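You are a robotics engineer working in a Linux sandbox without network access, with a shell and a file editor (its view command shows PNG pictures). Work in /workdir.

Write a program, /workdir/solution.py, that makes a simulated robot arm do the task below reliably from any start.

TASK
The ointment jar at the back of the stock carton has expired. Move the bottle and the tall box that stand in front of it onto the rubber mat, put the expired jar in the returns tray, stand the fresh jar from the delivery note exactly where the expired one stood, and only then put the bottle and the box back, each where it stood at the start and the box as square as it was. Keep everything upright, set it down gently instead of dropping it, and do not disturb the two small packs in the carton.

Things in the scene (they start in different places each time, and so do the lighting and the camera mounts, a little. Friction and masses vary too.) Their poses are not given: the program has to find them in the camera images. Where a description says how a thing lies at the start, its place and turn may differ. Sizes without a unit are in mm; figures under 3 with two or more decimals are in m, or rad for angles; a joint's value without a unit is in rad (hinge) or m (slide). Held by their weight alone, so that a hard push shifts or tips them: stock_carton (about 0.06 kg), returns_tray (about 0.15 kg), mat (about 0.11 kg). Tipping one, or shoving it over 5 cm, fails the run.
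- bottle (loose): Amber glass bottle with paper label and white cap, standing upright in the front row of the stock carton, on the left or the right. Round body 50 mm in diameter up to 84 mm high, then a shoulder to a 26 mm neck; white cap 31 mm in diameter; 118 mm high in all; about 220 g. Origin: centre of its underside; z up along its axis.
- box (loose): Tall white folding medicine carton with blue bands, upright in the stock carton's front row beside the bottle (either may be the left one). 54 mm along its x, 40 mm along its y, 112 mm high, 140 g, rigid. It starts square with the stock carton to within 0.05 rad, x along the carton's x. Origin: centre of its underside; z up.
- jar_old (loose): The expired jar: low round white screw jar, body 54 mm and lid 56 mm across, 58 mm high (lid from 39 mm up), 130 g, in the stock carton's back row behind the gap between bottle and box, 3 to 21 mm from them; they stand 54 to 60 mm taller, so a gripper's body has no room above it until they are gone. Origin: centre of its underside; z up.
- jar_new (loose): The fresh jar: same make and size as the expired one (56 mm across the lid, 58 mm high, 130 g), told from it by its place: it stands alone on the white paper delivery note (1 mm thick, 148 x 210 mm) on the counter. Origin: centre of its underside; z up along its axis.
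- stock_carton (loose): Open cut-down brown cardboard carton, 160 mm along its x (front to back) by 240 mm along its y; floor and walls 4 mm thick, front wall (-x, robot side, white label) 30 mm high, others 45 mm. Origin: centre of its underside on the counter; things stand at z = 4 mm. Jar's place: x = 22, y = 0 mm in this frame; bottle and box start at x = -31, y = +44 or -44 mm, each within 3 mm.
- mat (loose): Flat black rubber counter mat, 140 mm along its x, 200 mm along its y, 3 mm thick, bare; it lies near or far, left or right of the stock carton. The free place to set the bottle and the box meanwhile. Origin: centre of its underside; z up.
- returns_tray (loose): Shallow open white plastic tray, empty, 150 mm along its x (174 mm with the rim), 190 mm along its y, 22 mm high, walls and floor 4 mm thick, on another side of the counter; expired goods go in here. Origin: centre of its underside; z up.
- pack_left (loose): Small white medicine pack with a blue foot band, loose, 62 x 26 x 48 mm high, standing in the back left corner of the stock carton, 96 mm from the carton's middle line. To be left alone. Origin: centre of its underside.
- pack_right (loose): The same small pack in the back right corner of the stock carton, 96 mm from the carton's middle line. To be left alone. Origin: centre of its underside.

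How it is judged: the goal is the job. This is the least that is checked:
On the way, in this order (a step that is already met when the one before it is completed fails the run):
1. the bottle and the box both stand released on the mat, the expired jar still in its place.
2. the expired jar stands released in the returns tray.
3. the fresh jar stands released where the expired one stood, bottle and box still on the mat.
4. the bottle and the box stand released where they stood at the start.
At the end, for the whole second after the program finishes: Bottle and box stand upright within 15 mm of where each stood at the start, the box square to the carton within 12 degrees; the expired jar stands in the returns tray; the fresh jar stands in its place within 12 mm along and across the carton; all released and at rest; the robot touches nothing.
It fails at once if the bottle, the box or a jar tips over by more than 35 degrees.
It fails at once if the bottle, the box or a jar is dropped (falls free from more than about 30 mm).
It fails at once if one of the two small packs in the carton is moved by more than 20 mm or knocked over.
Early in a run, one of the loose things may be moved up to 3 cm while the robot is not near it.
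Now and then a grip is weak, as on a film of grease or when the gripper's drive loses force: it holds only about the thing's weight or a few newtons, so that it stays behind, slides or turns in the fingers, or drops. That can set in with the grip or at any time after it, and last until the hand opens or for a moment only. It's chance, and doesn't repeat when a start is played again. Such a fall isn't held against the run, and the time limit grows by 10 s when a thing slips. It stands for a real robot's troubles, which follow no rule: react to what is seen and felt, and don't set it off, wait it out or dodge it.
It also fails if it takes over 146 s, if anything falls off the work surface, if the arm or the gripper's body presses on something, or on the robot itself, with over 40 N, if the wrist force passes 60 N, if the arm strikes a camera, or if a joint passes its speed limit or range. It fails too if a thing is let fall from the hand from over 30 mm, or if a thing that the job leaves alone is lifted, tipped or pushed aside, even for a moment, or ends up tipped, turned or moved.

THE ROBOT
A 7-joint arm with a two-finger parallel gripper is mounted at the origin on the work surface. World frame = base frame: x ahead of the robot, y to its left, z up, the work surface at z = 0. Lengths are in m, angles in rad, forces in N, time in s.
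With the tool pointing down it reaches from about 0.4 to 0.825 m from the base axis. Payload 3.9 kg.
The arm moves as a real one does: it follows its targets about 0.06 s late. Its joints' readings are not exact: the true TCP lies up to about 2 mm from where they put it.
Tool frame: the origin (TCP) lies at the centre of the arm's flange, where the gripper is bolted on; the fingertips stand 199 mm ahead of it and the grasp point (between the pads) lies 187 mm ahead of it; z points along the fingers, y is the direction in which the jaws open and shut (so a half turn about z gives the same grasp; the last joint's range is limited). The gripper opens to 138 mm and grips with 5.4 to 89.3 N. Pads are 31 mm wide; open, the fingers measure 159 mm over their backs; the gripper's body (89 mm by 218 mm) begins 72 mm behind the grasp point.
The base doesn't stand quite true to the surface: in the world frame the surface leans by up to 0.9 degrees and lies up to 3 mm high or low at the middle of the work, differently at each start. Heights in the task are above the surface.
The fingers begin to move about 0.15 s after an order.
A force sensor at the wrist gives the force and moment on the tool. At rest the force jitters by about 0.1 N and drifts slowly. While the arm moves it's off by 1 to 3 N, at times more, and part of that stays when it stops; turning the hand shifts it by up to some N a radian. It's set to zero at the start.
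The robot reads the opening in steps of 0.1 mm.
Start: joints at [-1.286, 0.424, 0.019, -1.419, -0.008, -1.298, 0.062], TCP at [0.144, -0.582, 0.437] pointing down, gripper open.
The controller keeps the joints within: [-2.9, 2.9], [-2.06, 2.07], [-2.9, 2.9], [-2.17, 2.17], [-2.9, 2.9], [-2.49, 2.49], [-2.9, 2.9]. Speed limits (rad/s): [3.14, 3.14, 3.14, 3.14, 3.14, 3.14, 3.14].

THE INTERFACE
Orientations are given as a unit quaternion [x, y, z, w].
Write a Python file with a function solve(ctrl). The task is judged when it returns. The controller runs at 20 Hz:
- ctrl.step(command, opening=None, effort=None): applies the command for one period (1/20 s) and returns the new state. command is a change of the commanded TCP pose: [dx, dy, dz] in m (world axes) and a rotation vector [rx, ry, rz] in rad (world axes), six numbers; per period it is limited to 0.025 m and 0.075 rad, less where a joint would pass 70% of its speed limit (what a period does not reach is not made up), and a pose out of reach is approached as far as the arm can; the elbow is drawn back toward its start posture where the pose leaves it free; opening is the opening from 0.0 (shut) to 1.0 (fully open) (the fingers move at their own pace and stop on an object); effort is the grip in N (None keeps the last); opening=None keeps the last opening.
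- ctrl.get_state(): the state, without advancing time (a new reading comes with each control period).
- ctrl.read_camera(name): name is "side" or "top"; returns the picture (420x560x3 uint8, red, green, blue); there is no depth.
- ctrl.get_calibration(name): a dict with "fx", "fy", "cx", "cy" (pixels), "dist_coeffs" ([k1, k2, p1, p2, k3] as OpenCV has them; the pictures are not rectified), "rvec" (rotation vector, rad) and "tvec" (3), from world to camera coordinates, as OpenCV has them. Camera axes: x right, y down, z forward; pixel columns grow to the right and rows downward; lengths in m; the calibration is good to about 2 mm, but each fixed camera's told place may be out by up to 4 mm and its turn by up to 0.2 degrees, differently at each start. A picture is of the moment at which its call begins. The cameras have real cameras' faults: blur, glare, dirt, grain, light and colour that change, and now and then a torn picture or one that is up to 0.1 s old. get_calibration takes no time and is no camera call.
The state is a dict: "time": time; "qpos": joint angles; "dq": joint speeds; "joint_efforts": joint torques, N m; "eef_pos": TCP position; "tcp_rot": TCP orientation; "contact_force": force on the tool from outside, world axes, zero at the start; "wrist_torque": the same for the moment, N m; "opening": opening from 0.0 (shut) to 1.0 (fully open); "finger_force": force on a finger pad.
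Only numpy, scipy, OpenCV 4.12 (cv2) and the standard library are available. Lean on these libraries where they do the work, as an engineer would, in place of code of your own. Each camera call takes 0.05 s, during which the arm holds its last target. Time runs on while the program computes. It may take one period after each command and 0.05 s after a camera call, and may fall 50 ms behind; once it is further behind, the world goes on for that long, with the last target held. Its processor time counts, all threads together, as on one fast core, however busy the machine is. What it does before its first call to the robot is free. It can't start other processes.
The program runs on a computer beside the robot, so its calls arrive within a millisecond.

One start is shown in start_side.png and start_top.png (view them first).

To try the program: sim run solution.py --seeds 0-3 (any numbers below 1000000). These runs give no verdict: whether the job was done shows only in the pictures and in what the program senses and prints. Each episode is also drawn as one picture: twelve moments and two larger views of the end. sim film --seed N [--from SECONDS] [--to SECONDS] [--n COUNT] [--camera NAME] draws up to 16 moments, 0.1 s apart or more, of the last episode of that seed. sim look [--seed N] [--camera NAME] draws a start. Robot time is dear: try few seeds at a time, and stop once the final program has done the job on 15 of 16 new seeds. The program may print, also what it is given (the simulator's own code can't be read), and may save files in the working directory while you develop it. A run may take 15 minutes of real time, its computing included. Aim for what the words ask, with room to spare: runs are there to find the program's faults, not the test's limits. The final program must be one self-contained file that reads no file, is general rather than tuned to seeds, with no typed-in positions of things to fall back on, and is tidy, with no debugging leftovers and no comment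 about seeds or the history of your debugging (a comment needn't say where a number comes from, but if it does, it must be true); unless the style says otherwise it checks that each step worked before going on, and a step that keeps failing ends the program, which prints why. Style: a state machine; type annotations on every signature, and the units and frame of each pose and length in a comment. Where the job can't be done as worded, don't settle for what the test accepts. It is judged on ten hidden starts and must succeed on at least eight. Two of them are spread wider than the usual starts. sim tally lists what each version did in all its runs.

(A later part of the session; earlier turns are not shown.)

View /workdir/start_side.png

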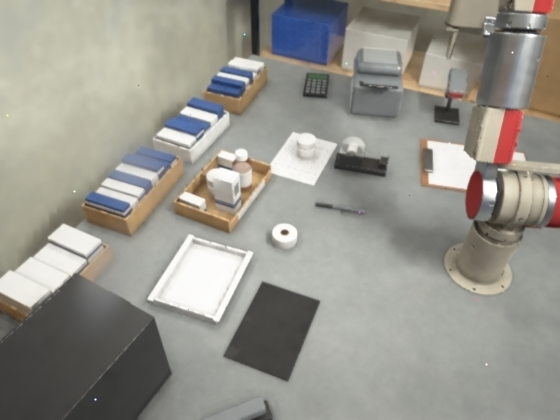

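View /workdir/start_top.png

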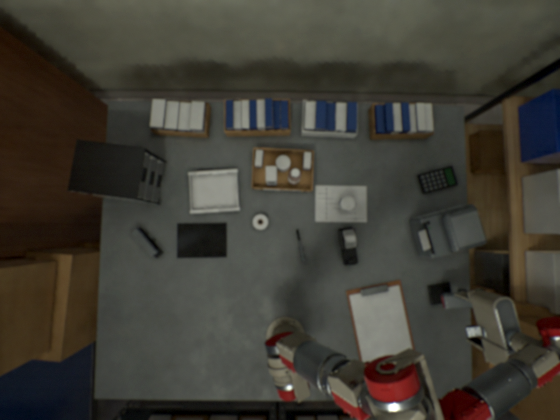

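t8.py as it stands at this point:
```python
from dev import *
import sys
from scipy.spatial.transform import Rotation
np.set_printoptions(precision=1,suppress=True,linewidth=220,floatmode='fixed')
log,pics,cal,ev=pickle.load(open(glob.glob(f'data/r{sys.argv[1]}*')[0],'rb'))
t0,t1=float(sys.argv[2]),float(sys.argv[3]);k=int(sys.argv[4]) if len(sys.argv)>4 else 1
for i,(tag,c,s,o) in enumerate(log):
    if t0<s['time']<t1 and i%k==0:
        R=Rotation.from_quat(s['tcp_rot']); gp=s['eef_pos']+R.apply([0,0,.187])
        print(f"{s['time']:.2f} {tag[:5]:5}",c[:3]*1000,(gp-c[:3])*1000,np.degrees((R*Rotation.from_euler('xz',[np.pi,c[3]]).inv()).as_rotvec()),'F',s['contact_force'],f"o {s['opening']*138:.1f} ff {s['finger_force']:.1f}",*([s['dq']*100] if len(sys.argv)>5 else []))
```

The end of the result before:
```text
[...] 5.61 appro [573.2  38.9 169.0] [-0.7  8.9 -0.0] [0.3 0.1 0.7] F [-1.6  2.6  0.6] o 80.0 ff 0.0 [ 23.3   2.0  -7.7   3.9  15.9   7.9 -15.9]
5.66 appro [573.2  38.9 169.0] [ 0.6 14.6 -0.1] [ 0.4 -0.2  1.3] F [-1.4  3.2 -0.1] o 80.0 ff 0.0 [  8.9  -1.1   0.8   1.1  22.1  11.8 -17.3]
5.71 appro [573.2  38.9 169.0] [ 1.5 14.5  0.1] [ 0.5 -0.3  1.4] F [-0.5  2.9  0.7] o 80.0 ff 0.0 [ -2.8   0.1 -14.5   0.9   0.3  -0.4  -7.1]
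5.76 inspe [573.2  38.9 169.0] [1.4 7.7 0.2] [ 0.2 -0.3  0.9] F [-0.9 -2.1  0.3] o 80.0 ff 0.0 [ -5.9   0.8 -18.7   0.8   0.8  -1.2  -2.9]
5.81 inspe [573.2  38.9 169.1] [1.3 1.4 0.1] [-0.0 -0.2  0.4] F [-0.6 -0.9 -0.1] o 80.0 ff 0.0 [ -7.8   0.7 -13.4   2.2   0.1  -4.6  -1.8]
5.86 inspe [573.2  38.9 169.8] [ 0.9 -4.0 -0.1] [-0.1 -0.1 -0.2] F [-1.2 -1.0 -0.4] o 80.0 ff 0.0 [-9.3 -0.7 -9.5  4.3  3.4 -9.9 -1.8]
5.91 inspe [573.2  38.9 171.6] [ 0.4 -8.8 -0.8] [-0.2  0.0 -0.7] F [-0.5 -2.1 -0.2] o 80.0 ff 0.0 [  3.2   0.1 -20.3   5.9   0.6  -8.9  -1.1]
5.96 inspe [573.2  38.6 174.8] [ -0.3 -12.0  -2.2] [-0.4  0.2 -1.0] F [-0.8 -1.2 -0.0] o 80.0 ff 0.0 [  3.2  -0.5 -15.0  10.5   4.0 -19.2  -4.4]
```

```bash
cd /workdir; cat > exp2.py <<'E'
import numpy as np,pickle,time
from scipy.spatial.transform import Rotation
def solve(ctrl):
    log=[];tag=['']
    st=ctrl.get_state()
    R=Rotation.from_quat(st['tcp_rot']); cmd=np.r_[st['eef_pos']-[0,0,.187],np.arctan2(*R.as_matrix()[1::-1,0])]
    def step(d=np.zeros(4),rv=None):
        nonlocal cmd
        s=ctrl.step(np.r_[d[:3],[0,0,d[3]] if rv is None else rv]); cmd=cmd+d
        log.append((tag[0],cmd.copy(),s,None)); return s
    step(rv=(Rotation.from_euler('xz',[np.pi,cmd[3]])*R.inv()).as_rotvec())
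    def move(p,yaw=None,v=.35,r=14):
        a=cmd.copy(); b=np.r_[p,cmd[3] if yaw is None else yaw]
        L=max(np.linalg.norm((b-a)[:3])/v,abs(b[3]-a[3])/1.2); n=max(int(np.ceil(L/.05)),1)
        w=np.convolve(np.ones(n),np.hanning(r+2)[1:-1]); w/=w.sum()
        for x in w: step((b-a)*x)
    def wait(n):
        for _ in range(n): step()
    tag[0]='go'; move([.6,0,.2],0); tag[0]='wait'; wait(70)
    for ax in (1,0):
        e=np.eye(3)[ax]; c=np.array([.6,0,.2]); tag[0]='ramp%d'%ax
        for k in(.012,-.012,0): move(c+k*e,v=.02,r=1); wait(6)
        tag[0]='step%d'%ax
        for k in(.004,0,-.004): move(c+k*e,v=1,r=4); wait(12)
    tag[0]='left'; move([.4,.3,.2],0,.3); wait(30);tag[0]='back'; move([.6,0,.2],0,.3); wait(30)
    pickle.dump((log,[],None,[]),open('/workdir/data/rexp2.pkl','wb'))
E
sim run exp2.py --seeds 1; python3 t8.py exp2 1.9 30 2 | cut -c1-95
```

```text
seed 1: ran (25.95 s)
  peaks (forces smoothed over 0.04 s; joint_speed as a share of its limit): {'wrist_N': 4.31, 'joint_speed': 0.2}
seed 1 drawn, picture: /workdir/pics/film_20_1.png
1 run
1.95 go    [ 478.3 -155.9  211.0] [-17.2 -14.2  10.4] [-0.6 -0.2 -1.8] F [ 1.3  1.5 -1.8] o 138
2.05 go    [ 499.5 -128.8  209.1] [-17.0 -16.0  10.5] [-0.7 -0.3 -1.9] F [ 0.2  1.0 -1.0] o 138
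2.15 go    [ 520.7 -101.6  207.2] [-18.0 -19.0  10.4] [-0.8 -0.3 -2.2] F [ 0.5  1.6 -2.0] o 138
2.25 go    [541.7 -74.6 205.3] [-17.9 -21.6  10.4] [-0.8 -0.3 -2.4] F [ 1.6  0.4 -2.0] o 138.0 
2.35 go    [561.8 -48.9 203.5] [-16.6 -20.5  10.4] [-0.8 -0.4 -2.3] F [ 0.7  1.5 -0.7] o 138.0 
2.45 go    [578.8 -27.1 201.9] [-13.8 -16.2  10.1] [-0.7 -0.4 -1.8] F [ 0.5  0.0 -1.1] o 138.0 
2.55 go    [590.8 -11.8 200.8] [-8.2 -6.6  9.9] [-0.5 -0.9 -0.8] F [ 1.2  2.5 -1.9] o 138.0 ff 
2.65 go    [597.3  -3.5 200.2] [-4.2  3.7 10.0] [-0.2 -0.9  0.4] F [ 1.4  4.7 -0.9] o 138.0 ff 
2.75 go    [599.6  -0.5 200.0] [-1.1  3.9  9.8] [-0.3 -0.9  0.7] F [ 0.8  1.7 -1.1] o 138.0 ff 
2.85 go    [600.0   0.0 200.0] [0.7 1.4 9.6] [-0.5 -0.9  0.6] F [ 0.8  1.3 -1.3] o 138.0 ff 0.0
2.95 wait  [600.0   0.0 200.0] [ 0.7 -4.7  9.2] [-0.6 -0.8 -0.0] F [-0.3  1.3 -1.2] o 138.0 ff 
3.05 wait  [600.0   0.0 200.0] [ -1.3 -10.7   9.0] [-0.6 -0.4 -0.7] F [ 0.3  0.6 -1.7] o 138.0 
3.15 wait  [600.0   0.0 200.0] [-1.1 -9.5  8.8] [-0.5 -0.4 -0.6] F [ 0.3  0.9 -1.0] o 138.0 ff 
3.25 wait  [600.0   0.0 200.0] [ 0.1 -3.2  8.9] [-0.4 -0.5 -0.1] F [ 0.7  1.4 -1.9] o 138.0 ff 
3.35 wait  [600.0   0.0 200.0] [0.8 2.0 8.9] [-0.3 -0.6  0.4] F [-0.2  0.6 -1.6] o 138.0 ff 0.0
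3.45 wait  [600.0   0.0 200.0] [1.5 5.2 8.9] [-0.2 -0.7  0.7] F [ 0.3  1.9 -1.1] o 138.0 ff 0.0
3.55 wait  [600.0   0.0 200.0] [1.6 3.6 8.9] [-0.2 -0.8  0.5] F [ 0.3  1.5 -1.7] o 138.0 ff 0.0
3.65 wait  [600.0   0.0 200.0] [ 1.5 -0.2  8.9] [-0.3 -0.8  0.2] F [ 0.4  1.1 -2.0] o 138.0 ff 
3.75 wait  [600.0   0.0 200.0] [ 1.4 -3.5  8.9] [-0.4 -0.8 -0.1] F [ 1.0  0.9 -1.5] o 138.0 ff 
3.85 wait  [600.0   0.0 200.0] [ 1.6 -5.7  8.9] [-0.3 -0.8 -0.3] F [ 0.4  1.2 -1.7] o 138.0 ff 
3.95 wait  [600.0   0.0 200.0] [ 1.6 -6.1  8.9] [-0.3 -0.8 -0.4] F [-0.2  0.2 -2.0] o 138.0 ff 
4.05 wait  [600.0   0.0 200.0] [ 1.7 -2.8  8.9] [-0.3 -0.8 -0.1] F [ 0.3  1.4 -1.3] o 138.0 ff 
4.15 wait  [600.0   0.0 200.0] [ 1.9 -0.1  8.9] [-0.3 -0.8  0.2] F [ 0.5  0.9 -1.3] o 138.0 ff 
4.25 wait  [600.0   0.0 200.0] [1.8 2.0 8.9] [-0.3 -0.8  0.4] F [ 0.3  0.7 -1.6] o 138.0 ff 0.0
4.35 wait  [600.0   0.0 200.0] [1.8 3.7 8.9] [-0.3 -0.8  0.5] F [ 0.3  1.0 -1.2] o 138.0 ff 0.0
4.45 wait  [600.0   0.0 200.0] [2.1 5.0 8.9] [-0.1 -0.8  0.7] F [ 0.1  1.1 -1.4] o 138.0 ff 0.0
4.55 wait  [600.0   0.0 200.0] [2.2 5.2 8.9] [-0.1 -0.8  0.7] F [ 0.4  1.0 -1.4] o 138.0 ff 0.0
4.65 wait  [600.0   0.0 200.0] [2.2 4.5 8.9] [-0.1 -0.8  0.6] F [ 0.4  1.0 -1.3] o 138.0 ff 0.0
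4.75 wait  [600.0   0.0 200.0] [2.2 2.1 8.9] [-0.2 -0.8  0.4] F [ 0.5  0.9 -1.2] o 138.0 ff 0.0
4.85 wait  [600.0   0.0 200.0] [2.0 0.3 8.9] [-0.2 -0.8  0.2] F [ 0.5  1.0 -1.2] o 138.0 ff 0.0
4.95 wait  [600.0   0.0 200.0] [ 2.0 -0.8  8.9] [-0.2 -0.8  0.1] F [ 0.2  0.7 -1.3] o 138.0 ff 
5.05 wait  [600.0   0.0 200.0] [ 1.9 -1.0  8.9] [-0.2 -0.8  0.1] F [ 0.2  0.8 -1.3] o 138.0 ff 
5.15 wait  [600.0   0.0 200.0] [ 1.9 -0.7  8.9] [-0.2 -0.8  0.1] F [ 0.3  1.0 -1.1] o 138.0 ff 
5.25 wait  [600.0   0.0 200.0] [ 1.9 -0.6  8.9] [-0.3 -0.8  0.1] F [ 0.3  1.0 -1.4] o 138.0 ff 
5.35 wait  [600.0   0.0 200.0] [ 1.9 -0.5  8.9] [-0.3 -0.8  0.1] F [ 0.3  1.0 -1.2] o 138.0 ff 
5.45 wait  [600.0   0.0 200.0] [ 1.9 -0.4  8.9] [-0.3 -0.8  0.2] F [ 0.3  1.0 -1.3] o 138.0 ff 
5.55 wait  [600.0   0.0 200.0] [ 1.9 -0.4  8.9] [-0.3 -0.8  0.2] F [ 0.3  1.0 -1.2] o 138.0 ff 
5.65 wait  [600.0   0.0 200.0] [ 1.9 -0.4  8.9] [-0.3 -0.8  0.2] F [ 0.3  1.0 -1.3] o 138.0 ff 
5.75 wait  [600.0   0.0 200.0] [ 1.9 -0.4  8.9] [-0.3 -0.8  0.2] F [ 0.3  1.1 -1.2] o 138.0 ff 
5.85 wait  [600.0   0.0 200.0] [ 1.9 -0.4  8.9] [-0.3 -0.8  0.2] F [ 0.3  1.0 -1.2] o 138.0 ff 
5.95 wait  [600.0   0.0 200.0] [ 1.9 -0.4  8.9] [-0.3 -0.8  0.2] F [ 0.2  1.0 -1.3] o 138.0 ff 
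6.05 wait  [600.0   0.0 200.0] [ 1.9 -0.4  8.9] [-0.3 -0.8  0.2] F [ 0.3  1.0 -1.2] o 138.0 ff 
6.15 wait  [600.0   0.0 200.0] [ 1.9 -0.4  8.9] [-0.3 -0.8  0.2] F [ 0.3  1.0 -1.2] o 138.0 ff 
6.25 wait  [600.0   0.0 200.0] [ 1.9 -0.4  8.9] [-0.3 -0.8  0.2] F [ 0.3  1.0 -1.1] o 138.0 ff 
6.35 wait  [600.0   0.0 200.0] [ 1.9 -0.4  8.9] [-0.3 -0.8  0.2] F [ 0.3  0.9 -1.3] o 138.0 ff 
6.45 ramp1 [600.0   2.0 200.0] [ 1.9 -2.2  8.9] [-0.3 -0.8  0.1] F [ 0.3  0.8 -1.3] o 138.0 ff 
6.55 ramp1 [600.0   4.0 200.0] [ 1.9 -3.3  8.9] [-0.3 -0.8  0.1] F [ 0.3  1.1 -1.1] o 138.0 ff 
6.65 ramp1 [600.0   6.0 200.0] [ 2.0 -3.6  8.9] [-0.3 -0.8 -0.0] F [ 0.4  0.7 -1.3] o 138.0 ff 
6.75 ramp1 [600.0   8.0 200.0] [ 2.0 -3.2  8.9] [-0.3 -0.8  0.0] F [ 0.4  0.8 -1.2] o 138.0 ff 
6.85 ramp1 [600.0  10.0 200.0] [ 2.0 -2.2  8.9] [-0.2 -0.8  0.1] F [ 0.3  1.2 -1.6] o 138.0 ff 
6.95 ramp1 [600.0  12.0 200.0] [ 2.0 -1.7  8.9] [-0.3 -0.8  0.1] F [ 0.0  1.1 -1.3] o 138.0 ff 
7.05 ramp1 [600.0  12.0 200.0] [2.0 0.5 8.9] [-0.3 -0.8  0.2] F [ 0.6  0.9 -1.5] o 138.0 ff 0.0
7.15 ramp1 [600.0  12.0 200.0] [2.0 2.2 8.9] [-0.3 -0.8  0.3] F [ 0.2  1.2 -1.3] o 138.0 ff 0.0
7.25 ramp1 [600.0  12.0 200.0] [2.0 3.6 8.9] [-0.2 -0.8  0.4] F [ 0.1  2.0 -1.4] o 138.0 ff 0.0
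7.35 ramp1 [600.0  10.0 200.0] [2.0 3.5 8.9] [-0.3 -0.8  0.4] F [-0.2  0.6 -1.2] o 138.0 ff 0.0
7.45 ramp1 [600.0   8.0 200.0] [2.0 3.1 8.9] [-0.3 -0.8  0.4] F [ 0.3  1.1 -1.0] o 138.0 ff 0.0
7.55 ramp1 [600.0   6.0 200.0] [2.0 2.1 8.9] [-0.3 -0.8  0.3] F [ 0.0  0.7 -1.3] o 138.0 ff 0.0
7.65 ramp1 [600.0   4.0 200.0] [1.9 1.3 8.9] [-0.3 -0.8  0.2] F [ 0.2  0.7 -1.3] o 138.0 ff 0.0
7.75 ramp1 [600.0   2.0 200.0] [1.8 0.8 8.9] [-0.3 -0.8  0.2] F [ 0.2  0.5 -0.9] o 138.0 ff 0.0
7.85 ramp1 [600.0  -0.0 200.0] [1.8 0.6 8.9] [-0.3 -0.8  0.2] F [ 0.0  1.2 -1.3] o 138.0 ff 0.0
7.95 ramp1 [600.0  -2.0 200.0] [1.8 0.5 8.9] [-0.3 -0.8  0.1] F [ 0.6  1.0 -1.1] o 138.0 ff 0.0
8.05 ramp1 [600.0  -4.0 200.0] [1.9 0.4 8.9] [-0.3 -0.8  0.1] F [ 0.1  1.2 -1.5] o 138.0 ff 0.0
8.15 ramp1 [600.0  -6.0 200.0] [1.9 0.4 8.9] [-0.3 -0.8  0.1] F [ 0.5  0.8 -1.2] o 138.0 ff 0.0
8.25 ramp1 [600.0  -8.0 200.0] [1.9 0.5 8.9] [-0.3 -0.8  0.1] F [ 0.0  1.1 -1.4] o 138.0 ff 0.0
8.35 ramp1 [600.0 -10.0 200.0] [1.9 0.5 8.9] [-0.3 -0.8  0.1] F [ 0.1  1.0 -1.3] o 138.0 ff 0.0
8.45 ramp1 [600.0 -12.0 200.0] [1.9 0.5 8.9] [-0.3 -0.8  0.1] F [ 0.5  1.1 -1.5] o 138.0 ff 0.0
8.55 ramp1 [600.0 -12.0 200.0] [ 1.7 -1.3  8.9] [-0.3 -0.8  0.1] F [ 0.1  1.1 -1.3] o 138.0 ff 
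8.65 ramp1 [600.0 -12.0 200.0] [ 1.7 -2.3  8.9] [-0.3 -0.8 -0.0] F [ 0.1  1.0 -1.3] o 138.0 ff 
8.75 ramp1 [600.0 -12.0 200.0] [ 1.7 -2.7  8.9] [-0.3 -0.8 -0.1] F [ 0.3  0.9 -1.3] o 138.0 ff 
8.85 ramp1 [600.0 -10.2 200.0] [ 1.7 -4.2  8.9] [-0.3 -0.8 -0.0] F [ 0.2  0.8 -1.3] o 138.0 ff 
8.95 ramp1 [600.0  -8.3 200.0] [ 1.7 -5.0  8.9] [-0.3 -0.8 -0.1] F [ 0.1  0.9 -1.5] o 138.0 ff 
9.05 ramp1 [600.0  -6.5 200.0] [ 1.7 -5.1  8.9] [-0.3 -0.8 -0.2] F [ 0.5  0.8 -1.5] o 138.0 ff 
9.15 ramp1 [600.0  -4.6 200.0] [ 1.7 -4.1  8.9] [-0.3 -0.8 -0.1] F [ 0.3  0.7 -1.0] o 138.0 ff 
9.25 ramp1 [600.0  -2.8 200.0] [ 1.8 -2.4  8.9] [-0.2 -0.8  0.1] F [ 0.6  1.1 -1.2] o 138.0 ff 
9.35 ramp1 [600.0  -0.9 200.0] [ 1.8 -1.1  8.9] [-0.2 -0.8  0.2] F [ 0.1  0.8 -1.3] o 138.0 ff 
9.45 ramp1 [600.0   0.0 200.0] [1.8 0.7 8.9] [-0.3 -0.8  0.3] F [ 0.1  1.1 -1.4] o 138.0 ff 0.0
9.55 ramp1 [600.0   0.0 200.0] [1.8 2.9 8.9] [-0.3 -0.8  0.5] F [ 0.4  1.2 -1.2] o 138.0 ff 0.0
9.65 ramp1 [600.0   0.0 200.0] [1.8 4.9 8.9] [-0.2 -0.8  0.6] F [ 0.3  1.6 -1.2] o 138.0 ff 0.0
9.75 step1 [600.0   0.6 200.0] [1.8 3.0 8.9] [-0.3 -0.8  0.5] F [ 0.2  0.9 -1.0] o 138.0 ff 0.0
9.85 step1 [600.0   3.4 200.0] [ 1.8 -1.1  8.9] [-0.3 -0.8  0.3] F [ 0.1  0.8 -1.1] o 138.0 ff 
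9.95 step1 [600.0   4.0 200.0] [ 1.8 -2.0  8.9] [-0.3 -0.8  0.1] F [ 0.1  0.9 -1.4] o 138.0 ff 
10.05 step1 [600.0   4.0 200.0] [ 1.8 -1.8  8.9] [-0.3 -0.8  0.0] F [ 0.2  1.1 -1.3] o 138.0 ff
10.15 step1 [600.0   4.0 200.0] [ 1.8 -1.7  8.9] [-0.3 -0.8  0.0] F [ 0.2  0.9 -1.2] o 138.0 ff
10.25 step1 [600.0   4.0 200.0] [ 1.8 -1.3  8.9] [-0.3 -0.8  0.0] F [ 0.3  0.9 -1.3] o 138.0 ff
10.35 step1 [600.0   4.0 200.0] [ 1.8 -0.9  8.9] [-0.3 -0.8  0.1] F [ 0.2  0.8 -1.3] o 138.0 ff
10.45 step1 [600.0   4.0 200.0] [ 1.9 -0.7  8.9] [-0.3 -0.8  0.1] F [ 0.3  1.0 -1.2] o 138.0 ff
10.55 step1 [600.0   3.4 200.0] [1.9 0.0 8.9] [-0.3 -0.8  0.1] F [ 0.3  1.0 -1.3] o 138.0 ff 0.
10.65 step1 [600.0   0.6 200.0] [1.8 2.7 8.9] [-0.3 -0.8  0.3] F [ 0.3  1.0 -1.4] o 138.0 ff 0.
10.75 step1 [600.0  -0.0 200.0] [1.9 2.7 8.9] [-0.3 -0.8  0.4] F [ 0.4  1.2 -1.4] o 138.0 ff 0.
10.85 step1 [600.0  -0.0 200.0] [1.8 1.7 8.9] [-0.3 -0.8  0.4] F [ 0.2  1.1 -1.2] o 138.0 ff 0.
10.95 step1 [600.0  -0.0 200.0] [1.9 1.0 8.9] [-0.3 -0.8  0.3] F [ 0.5  1.2 -1.2] o 138.0 ff 0.
11.05 step1 [600.0  -0.0 200.0] [1.9 0.3 8.9] [-0.3 -0.8  0.2] F [ 0.3  1.0 -1.2] o 138.0 ff 0.
11.15 step1 [600.0  -0.0 200.0] [ 1.9 -0.1  8.9] [-0.3 -0.8  0.2] F [ 0.5  1.0 -1.5] o 138.0 ff
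11.25 step1 [600.0  -0.0 200.0] [ 1.9 -0.4  8.9] [-0.3 -0.8  0.2] F [ 0.5  1.0 -1.3] o 138.0 ff
11.35 step1 [600.0  -0.6 200.0] [ 1.9 -0.0  8.9] [-0.3 -0.8  0.1] F [ 0.5  1.1 -1.4] o 138.0 ff
11.45 step1 [600.0  -3.4 200.0] [1.9 1.6 8.9] [-0.2 -0.8  0.2] F [ 0.5  1.2 -1.5] o 138.0 ff 0.
11.55 step1 [600.0  -4.0 200.0] [ 1.9 -1.4  8.9] [-0.3 -0.8  0.1] F [ 0.3  0.6 -1.0] o 138.0 ff
11.65 step1 [600.0  -4.0 200.0] [ 1.8 -4.1  9.0] [-0.3 -0.8 -0.2] F [ 0.3  0.4 -1.3] o 138.0 ff
11.75 step1 [600.0  -4.0 200.0] [ 1.8 -5.9  8.9] [-0.3 -0.8 -0.4] F [ 0.4  0.8 -1.4] o 138.0 ff
11.85 step1 [600.0  -4.0 200.0] [ 1.8 -5.9  8.9] [-0.3 -0.8 -0.4] F [-0.1  0.3 -1.0] o 138.0 ff
11.95 step1 [600.0  -4.0 200.0] [ 1.8 -3.2  8.9] [-0.3 -0.8 -0.1] F [ 0.4  0.8 -1.1] o 138.0 ff
12.05 step1 [600.0  -4.0 200.0] [ 1.8 -0.9  8.9] [-0.2 -0.8  0.1] F [ 0.5  0.8 -1.4] o 138.0 ff
12.15 ramp0 [600.9  -3.7 200.0] [0.8 0.6 8.9] [-0.2 -0.8  0.3] F [-0.4  0.9 -1.6] o 138.0 ff 0.
12.25 ramp0 [602.8  -3.1 200.0] [1.0 1.6 9.0] [-0.2 -0.8  0.4] F [ 0.3  1.2 -1.2] o 138.0 ff 0.
12.35 ramp0 [604.6  -2.5 200.0] [1.0 2.3 8.9] [-0.2 -0.8  0.5] F [ 0.5  0.9 -1.4] o 138.0 ff 0.
12.45 ramp0 [606.5  -1.8 200.0] [0.9 2.6 8.9] [-0.2 -0.8  0.5] F [ 0.3  0.9 -1.0] o 138.0 ff 0.
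12.55 ramp0 [608.3  -1.2 200.0] [0.8 2.5 8.9] [-0.2 -0.8  0.4] F [ 0.4  1.4 -0.9] o 138.0 ff 0.
12.65 ramp0 [610.2  -0.6 200.0] [0.7 0.9 8.9] [-0.2 -0.8  0.2] F [ 0.2  0.9 -0.9] o 138.0 ff 0.
12.75 ramp0 [612.0   0.0 200.0] [ 0.7 -0.4  8.9] [-0.2 -0.8  0.1] F [-0.1  0.9 -1.0] o 138.0 ff
12.85 ramp0 [612.0   0.0 200.0] [ 1.9 -1.3  8.9] [-0.3 -0.8  0.0] F [ 0.6  1.0 -1.3] o 138.0 ff
12.95 ramp0 [612.0   0.0 200.0] [ 1.7 -1.4  8.9] [-0.3 -0.8  0.0] F [ 0.6  1.0 -1.2] o 138.0 ff
13.05 ramp0 [612.0   0.0 200.0] [ 1.8 -1.1  8.9] [-0.3 -0.8  0.1] F [ 0.5  1.0 -1.1] o 138.0 ff
13.15 ramp0 [610.1   0.0 200.0] [ 3.7 -1.0  8.9] [-0.3 -0.8  0.1] F [ 0.4  1.0 -1.1] o 138.0 ff
13.25 ramp0 [608.2   0.0 200.0] [ 5.8 -1.0  8.8] [-0.2 -0.8  0.1] F [ 1.0  1.3 -0.7] o 138.0 ff
13.35 ramp0 [606.2   0.0 200.0] [ 6.4 -1.0  7.3] [-0.2 -0.9  0.1] F [ 1.1  0.9 -1.8] o 138.0 ff
13.45 ramp0 [604.3   0.0 200.0] [ 4.0 -0.6  7.4] [-0.3 -0.6  0.1] F [-0.6  0.4 -0.8] o 138.0 ff
13.55 ramp0 [602.4   0.0 200.0] [3.7 0.2 8.0] [-0.3 -0.7  0.3] F [ 0.6  1.1 -1.1] o 138.0 ff 0.
13.65 ramp0 [600.5   0.0 200.0] [3.3 0.5 8.6] [-0.3 -0.8  0.3] F [ 0.6  1.2 -1.5] o 138.0 ff 0.
13.75 ramp0 [598.6   0.0 200.0] [3.1 0.0 8.9] [-0.3 -0.8  0.2] F [ 0.6  0.8 -1.3] o 138.0 ff 0.
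13.85 ramp0 [596.6   0.0 200.0] [ 2.9 -0.1  9.0] [-0.3 -0.8  0.2] F [ 0.5  1.1 -1.8] o 138.0 ff
13.95 ramp0 [594.7   0.0 200.0] [ 2.9 -0.3  9.1] [-0.3 -0.8  0.2] F [ 0.1  1.1 -1.5] o 138.0 ff
14.05 ramp0 [592.8   0.0 200.0] [ 2.8 -0.4  9.1] [-0.3 -0.8  0.2] F [ 0.4  0.8 -1.2] o 138.0 ff
14.15 ramp0 [590.9   0.0 200.0] [ 2.8 -0.4  9.0] [-0.3 -0.8  0.2] F [ 0.6  1.0 -1.2] o 138.0 ff
14.25 ramp0 [589.0   0.0 200.0] [ 2.8 -0.4  9.0] [-0.3 -0.8  0.2] F [ 0.4  0.8 -0.9] o 138.0 ff
14.35 ramp0 [588.0  -0.0 200.0] [ 1.8 -0.5  9.1] [-0.3 -0.8  0.2] F [-0.4  0.9 -1.3] o 138.0 ff
14.45 ramp0 [588.0  -0.0 200.0] [ 1.8 -0.5  9.1] [-0.3 -0.8  0.2] F [ 0.1  1.0 -1.5] o 138.0 ff
14.55 ramp0 [588.0  -0.0 200.0] [ 1.9 -0.5  9.1] [-0.3 -0.8  0.2] F [ 0.3  1.0 -1.3] o 138.0 ff
14.65 ramp0 [589.0  -0.0 200.0] [ 0.8 -0.5  9.1] [-0.3 -0.8  0.2] F [ 0.3  0.9 -1.3] o 138.0 ff
14.75 ramp0 [591.0  -0.0 200.0] [-1.2 -0.5  9.1] [-0.3 -0.8  0.2] F [ 0.3  0.9 -1.5] o 138.0 ff
14.85 ramp0 [593.0  -0.0 200.0] [-2.2 -0.4  9.8] [-0.3 -0.8  0.1] F [-0.1  1.1 -0.8] o 138.0 ff
14.95 ramp0 [595.0  -0.0 200.0] [-1.2 -0.2 10.2] [-0.3 -0.9  0.1] F [-0.1  0.8 -1.4] o 138.0 ff
15.05 ramp0 [597.0  -0.0 200.0] [-0.5 -0.4  9.8] [-0.3 -0.9  0.1] F [ 0.2  1.1 -1.3] o 138.0 ff
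15.15 ramp0 [599.0  -0.0 200.0] [-0.0 -0.9  9.4] [-0.3 -0.8  0.0] F [ 0.2  0.6 -1.4] o 138.0 ff
15.25 ramp0 [600.0  -0.0 200.0] [ 1.3 -1.3  9.1] [-0.2 -0.8  0.0] F [ 0.7  0.9 -1.5] o 138.0 ff
15.35 ramp0 [600.0  -0.0 200.0] [ 1.6 -1.2  8.9] [-0.2 -0.8  0.0] F [ 0.6  0.7 -1.3] o 138.0 ff
15.45 ramp0 [600.0  -0.0 200.0] [ 1.5 -0.9  8.8] [-0.2 -0.8  0.1] F [ 0.6  0.9 -1.3] o 138.0 ff
15.55 step0 [600.6  -0.0 200.0] [ 0.9 -0.9  8.8] [-0.2 -0.8  0.1] F [-0.1  0.8 -1.6] o 138.0 ff
15.65 step0 [603.4  -0.0 200.0] [ 0.3 -0.5  9.0] [-0.2 -0.8  0.1] F [ 0.0  1.0 -1.4] o 138.0 ff
15.75 step0 [604.0   0.0 200.0] [ 2.2 -0.3  8.8] [-0.2 -0.9  0.2] F [ 0.6  1.2 -1.7] o 138.0 ff
15.85 step0 [604.0   0.0 200.0] [ 1.7 -0.4  8.9] [-0.3 -0.8  0.2] F [-0.3  1.0 -1.2] o 138.0 ff
15.95 step0 [604.0   0.0 200.0] [ 1.7 -0.4  8.8] [-0.3 -0.8  0.2] F [-0.0  0.9 -1.5] o 138.0 ff
16.05 step0 [604.0   0.0 200.0] [ 1.6 -0.4  8.8] [-0.3 -0.8  0.2] F [-0.3  0.9 -1.5] o 138.0 ff
16.15 step0 [604.0   0.0 200.0] [ 1.7 -0.4  8.8] [-0.3 -0.8  0.2] F [-0.0  0.9 -1.4] o 138.0 ff
16.25 step0 [604.0   0.0 200.0] [ 1.7 -0.4  8.9] [-0.3 -0.8  0.2] F [-0.1  0.9 -1.4] o 138.0 ff
16.35 step0 [603.4   0.0 200.0] [ 2.3 -0.4  8.8] [-0.3 -0.8  0.2] F [-0.1  0.8 -1.4] o 138.0 ff
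16.45 step0 [600.6   0.0 200.0] [ 5.2 -0.4  8.8] [-0.3 -0.8  0.2] F [-0.2  0.9 -1.3] o 138.0 ff
16.55 step0 [600.0   0.0 200.0] [ 5.4 -0.4  7.9] [-0.2 -0.8  0.2] F [ 0.2  1.0 -1.7] o 138.0 ff
16.65 step0 [600.0   0.0 200.0] [ 3.7 -0.5  7.5] [-0.3 -0.7  0.2] F [ 0.3  0.9 -1.4] o 138.0 ff
16.75 step0 [600.0   0.0 200.0] [ 3.1 -0.3  7.9] [-0.3 -0.7  0.2] F [ 0.0  1.0 -1.1] o 138.0 ff
16.85 step0 [600.0   0.0 200.0] [2.7 0.0 8.4] [-0.3 -0.8  0.2] F [ 0.3  0.9 -1.4] o 138.0 ff 0.
16.95 step0 [600.0   0.0 200.0] [2.4 0.3 8.7] [-0.3 -0.8  0.3] F [ 0.2  1.1 -1.2] o 138.0 ff 0.
17.05 step0 [600.0   0.0 200.0] [2.1 0.1 8.9] [-0.3 -0.8  0.2] F [ 0.3  0.9 -1.3] o 138.0 ff 0.
17.15 step0 [599.4   0.0 200.0] [ 2.5 -0.2  9.0] [-0.3 -0.8  0.2] F [ 0.6  1.0 -1.3] o 138.0 ff
17.25 step0 [596.6   0.0 200.0] [ 3.7 -0.5  8.9] [-0.3 -0.9  0.2] F [ 0.4  0.7 -1.6] o 138.0 ff
17.35 step0 [596.0   0.0 200.0] [ 1.6 -0.4  9.2] [-0.3 -0.8  0.2] F [-0.2  0.8 -1.6] o 138.0 ff
17.45 step0 [596.0   0.0 200.0] [ 1.9 -0.3  9.2] [-0.3 -0.8  0.1] F [ 0.4  0.9 -1.5] o 138.0 ff
17.55 step0 [596.0   0.0 200.0] [ 1.9 -0.3  9.2] [-0.3 -0.8  0.2] F [ 0.5  0.9 -1.5] o 138.0 ff
17.65 step0 [596.0   0.0 200.0] [ 1.9 -0.3  9.2] [-0.3 -0.8  0.2] F [ 0.4  0.9 -1.4] o 138.0 ff
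17.75 step0 [596.0   0.0 200.0] [ 1.8 -0.4  9.2] [-0.3 -0.8  0.2] F [ 0.4  0.9 -1.5] o 138.0 ff
17.85 step0 [596.0   0.0 200.0] [ 1.8 -0.4  9.2] [-0.3 -0.8  0.2] F [ 0.4  1.0 -1.4] o 138.0 ff
17.95 left  [596.0   0.1 200.0] [ 1.9 -0.5  9.2] [-0.3 -0.8  0.2] F [ 0.4  1.0 -1.3] o 138.0 ff
18.05 left  [595.1   1.3 200.0] [ 2.7 -1.7  9.1] [-0.3 -0.8  0.2] F [ 0.8  1.0 -0.8] o 138.0 ff
18.15 left  [591.9   6.3 200.0] [ 3.8 -6.1  8.2] [-0.3 -0.8 -0.0] F [ 1.0  1.0 -1.6] o 138.0 ff
18.25 left  [584.8  17.1 200.0] [  6.4 -15.7   8.3] [-0.4 -0.9 -0.7] F [ 1.3 -1.4 -1.3] o 138.0
18.35 left  [573.5  34.4 200.0] [  9.1 -21.4   9.2] [-0.6 -1.1 -1.1] F [ 1.2 -1.3 -0.6] o 138.0
18.45 left  [559.0  56.7 200.0] [ 10.6 -17.7   9.2] [-0.3 -1.0 -0.6] F [ 0.4  0.4 -1.0] o 138.0
18.55 left  [542.9  81.3 200.0] [ 11.3 -12.0   9.2] [-0.1 -1.1  0.0] F [-0.3  1.8 -0.3] o 138.0
18.65 left  [526.6 106.3 200.0] [ 9.7 -7.7  9.4] [ 0.1 -0.9  0.4] F [-0.2  3.4 -1.9] o 138.0 ff
18.75 left  [510.2 131.2 200.0] [ 8.1 -9.8  9.6] [-0.1 -0.7  0.3] F [-1.0  0.2  0.3] o 138.0 ff
18.85 left  [493.9 156.3 200.0] [ 8.1 -9.9  9.7] [-0.1 -0.7  0.3] F [ 0.9  1.8 -0.8] o 138.0 ff
18.95 left  [477.6 181.3 200.0] [ 7.7 -9.5  9.8] [-0.1 -0.7  0.3] F [ 0.6  1.2 -1.6] o 138.0 ff
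19.05 left  [461.3 206.3 200.0] [ 7.6 -9.9  9.8] [-0.1 -0.7  0.3] F [-0.0  1.0 -1.7] o 138.0 ff
19.15 left  [445.0 231.2 200.0] [  7.4 -10.0   9.9] [-0.1 -0.7  0.3] F [ 0.1 -0.3 -2.7] o 138.0
19.25 left  [429.5 254.9 200.0] [ 6.6 -9.2  9.9] [-0.1 -0.7  0.3] F [ 1.1  0.9 -1.0] o 138.0 ff
19.35 left  [416.4 275.0 200.0] [ 4.8 -6.9  9.9] [-0.1 -0.7  0.4] F [-0.4  1.5 -1.7] o 138.0 ff
19.45 left  [407.1 289.1 200.0] [ 2.5 -3.4  9.9] [-0.0 -0.7  0.4] F [-0.3  1.4 -1.0] o 138.0 ff
19.55 left  [402.1 296.8 200.0] [ 0.3 -0.5  9.9] [-0.0 -0.7  0.5] F [-0.6  1.9 -1.7] o 138.0 ff
19.65 left  [400.3 299.6 200.0] [-0.7  0.5 10.0] [-0.1 -0.8  0.4] F [-0.2  1.0 -1.2] o 138.0 ff
19.75 left  [400.0 300.0 200.0] [-1.6  1.6 10.0] [-0.1 -0.8  0.5] F [-0.3  1.5 -1.5] o 138.0 ff
19.85 left  [400.0 300.0 200.0] [-0.7 -0.2 10.1] [-0.2 -0.9  0.3] F [ 0.3  0.6 -1.3] o 138.0 ff
19.95 left  [400.0 300.0 200.0] [-0.2 -1.7  9.2] [-0.3 -0.8  0.2] F [ 0.2  0.7 -1.5] o 138.0 ff
20.05 left  [400.0 300.0 200.0] [ 0.2 -2.6  8.4] [-0.5 -0.8  0.2] F [-0.5  0.5 -1.6] o 138.0 ff
20.15 left  [400.0 300.0 200.0] [ 1.1 -1.9  8.6] [-0.4 -0.8  0.2] F [ 0.1  1.0 -1.3] o 138.0 ff
20.25 left  [400.0 300.0 200.0] [ 1.4 -1.4  8.7] [-0.3 -0.8  0.2] F [ 0.3  1.0 -1.4] o 138.0 ff
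20.35 left  [400.0 300.0 200.0] [ 1.6 -1.0  8.7] [-0.3 -0.8  0.1] F [ 0.3  0.9 -1.5] o 138.0 ff
20.45 left  [400.0 300.0 200.0] [ 1.7 -0.8  8.8] [-0.3 -0.8  0.1] F [ 0.4  1.0 -1.6] o 138.0 ff
20.55 left  [400.0 300.0 200.0] [ 1.8 -0.6  8.8] [-0.3 -0.8  0.2] F [ 0.3  0.9 -1.5] o 138.0 ff
20.65 left  [400.0 300.0 200.0] [ 1.8 -0.6  8.9] [-0.3 -0.8  0.2] F [ 0.3  0.9 -1.5] o 138.0 ff
20.75 left  [400.0 300.0 200.0] [ 1.8 -0.5  8.9] [-0.3 -0.8  0.2] F [ 0.3  0.8 -1.4] o 138.0 ff
20.85 left  [400.0 300.0 200.0] [ 1.8 -0.5  8.9] [-0.3 -0.8  0.2] F [ 0.2  0.8 -1.4] o 138.0 ff
20.95 left  [400.0 300.0 200.0] [ 1.8 -0.5  8.9] [-0.3 -0.8  0.2] F [ 0.3  0.7 -1.4] o 138.0 ff
21.05 left  [400.0 300.0 200.0] [ 1.8 -0.4  8.9] [-0.3 -0.8  0.2] F [ 0.3  0.8 -1.3] o 138.0 ff
21.15 left  [400.0 300.0 200.0] [ 1.8 -0.4  8.9] [-0.3 -0.8  0.2] F [ 0.3  0.8 -1.5] o 138.0 ff
21.25 left  [400.0 300.0 200.0] [ 1.9 -0.4  8.9] [-0.3 -0.8  0.2] F [ 0.4  0.8 -1.4] o 138.0 ff
21.35 back  [400.3 299.6 200.0] [ 1.6 -0.1  8.9] [-0.3 -0.8  0.2] F [ 0.1  1.0 -1.4] o 138.0 ff
21.45 back  [402.0 296.9 200.0] [0.5 1.6 8.9] [-0.2 -0.8  0.2] F [ 0.3  0.9 -1.2] o 138.0 ff 0.
21.55 back  [407.0 289.6 200.0] [-2.2  5.4  8.9] [-0.2 -0.8  0.4] F [-0.8  2.5 -1.2] o 138.0 ff
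21.65 back  [416.0 276.0 200.0] [-4.3  8.5  8.9] [-0.2 -0.8  0.4] F [-0.0  2.2 -1.1] o 138.0 ff
21.75 back  [428.9 256.7 200.0] [-6.0 11.0  9.0] [-0.3 -0.8  0.4] F [-0.3  1.0 -1.2] o 138.0 ff
21.85 back  [444.0 233.9 200.0] [-6.7 12.3  9.0] [-0.3 -0.8  0.3] F [ 0.3  0.5 -0.4] o 138.0 ff
21.95 back  [460.0 210.0 200.0] [-6.3 12.5  9.0] [-0.3 -0.9  0.3] F [ 0.5  1.3 -1.5] o 138.0 ff
22.05 back  [476.0 186.0 200.0] [-5.8 12.5  9.0] [-0.2 -0.9  0.2] F [ 0.9  0.3 -1.1] o 138.0 ff
22.15 back  [492.0 162.0 200.0] [-5.8 12.4  8.9] [-0.2 -0.9  0.2] F [ 0.7  1.3 -2.0] o 138.0 ff
22.25 back  [508.0 138.0 200.0] [-5.7 12.3  8.9] [-0.2 -0.9  0.2] F [ 1.5  1.1 -1.2] o 138.0 ff
22.35 back  [524.0 114.0 200.0] [-5.7 12.3  8.9] [-0.3 -0.9  0.2] F [-0.4  0.2 -0.8] o 138.0 ff
22.45 back  [540.0  90.0 200.0] [-5.7 12.3  8.8] [-0.3 -0.9  0.2] F [ 0.8  0.7 -1.0] o 138.0 ff
22.55 back  [556.0  66.1 200.0] [-5.7 12.3  8.7] [-0.3 -0.9  0.2] F [ 0.5  0.8 -1.7] o 138.0 ff
22.65 back  [571.1  43.3 200.0] [-5.1 11.3  8.7] [-0.3 -0.9  0.2] F [ 0.0 -0.2 -0.3] o 138.0 ff
22.75 back  [584.0  24.0 200.0] [-3.7  7.5  8.6] [-0.3 -0.9  0.0] F [ 1.4  0.4 -1.4] o 138.0 ff
22.85 back  [593.0  10.4 200.0] [-1.4 -1.6  8.6] [-0.4 -1.0 -0.6] F [ 1.4  1.4 -1.1] o 138.0 ff
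22.95 back  [598.0   3.1 200.0] [  1.4 -11.3   9.4] [-0.7 -1.3 -1.2] F [ 1.6 -1.4  0.2] o 138.0
23.05 back  [599.7   0.4 200.0] [ 1.3 -9.1  9.3] [-0.5 -1.0 -0.8] F [ 0.6 -1.0 -1.6] o 138.0 ff
23.15 back  [600.0  -0.0 200.0] [0.9 3.0 8.2] [-0.0 -0.6  0.4] F [ 0.8 -0.4 -2.2] o 138.0 ff 0.
23.25 back  [600.0  -0.0 200.0] [ 1.6 10.2  8.3] [ 0.1 -0.7  1.3] F [ 0.6  2.9 -0.6] o 138.0 ff
23.35 back  [600.0  -0.0 200.0] [1.7 3.1 8.6] [-0.1 -0.7  0.6] F [-0.2  0.3 -0.3] o 138.0 ff 0.
23.45 back  [600.0  -0.0 200.0] [ 1.3 -2.5  8.2] [-0.2 -0.6  0.0] F [ 0.5  1.3 -1.8] o 138.0 ff
23.55 back  [600.0  -0.0 200.0] [ 1.6 -2.6  8.3] [-0.3 -0.6 -0.0] F [ 0.3  1.3 -1.5] o 138.0 ff
23.65 back  [600.0  -0.0 200.0] [ 2.3 -0.5  8.4] [-0.2 -0.7  0.2] F [-0.0  0.8 -0.7] o 138.0 ff
23.75 back  [600.0  -0.0 200.0] [2.5 1.2 8.1] [-0.2 -0.7  0.3] F [ 0.1  0.9 -1.4] o 138.0 ff 0.
23.85 back  [600.0  -0.0 200.0] [2.9 2.4 8.0] [-0.2 -0.7  0.4] F [ 0.3  0.8 -1.5] o 138.0 ff 0.
23.95 back  [600.0  -0.0 200.0] [3.2 3.3 8.1] [-0.3 -0.8  0.5] F [ 0.5  1.2 -1.1] o 138.0 ff 0.
24.05 back  [600.0  -0.0 200.0] [3.4 2.6 8.4] [-0.2 -0.8  0.4] F [ 0.4  1.2 -1.4] o 138.0 ff 0.
24.15 back  [600.0  -0.0 200.0] [3.6 0.8 9.4] [-0.3 -0.9  0.3] F [ 0.1  0.9 -1.1] o 138.0 ff 0.
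24.25 back  [600.0  -0.0 200.0] [ 2.9 -0.1  9.2] [-0.3 -0.9  0.2] F [ 0.2  0.8 -1.1] o 138.0 ff
24.35 back  [600.0  -0.0 200.0] [ 2.4 -0.4  9.1] [-0.3 -0.9  0.2] F [ 0.2  0.8 -1.1] o 138.0 ff
24.45 back  [600.0  -0.0 200.0] [ 2.1 -0.6  9.1] [-0.3 -0.8  0.1] F [ 0.2  1.0 -1.2] o 138.0 ff
24.55 back  [600.0  -0.0 200.0] [ 2.0 -0.6  9.1] [-0.3 -0.8  0.1] F [ 0.3  1.0 -1.4] o 138.0 ff
24.65 back  [600.0  -0.0 200.0] [ 1.9 -0.6  9.0] [-0.3 -0.8  0.1] F [ 0.3  1.1 -1.4] o 138.0 ff
```

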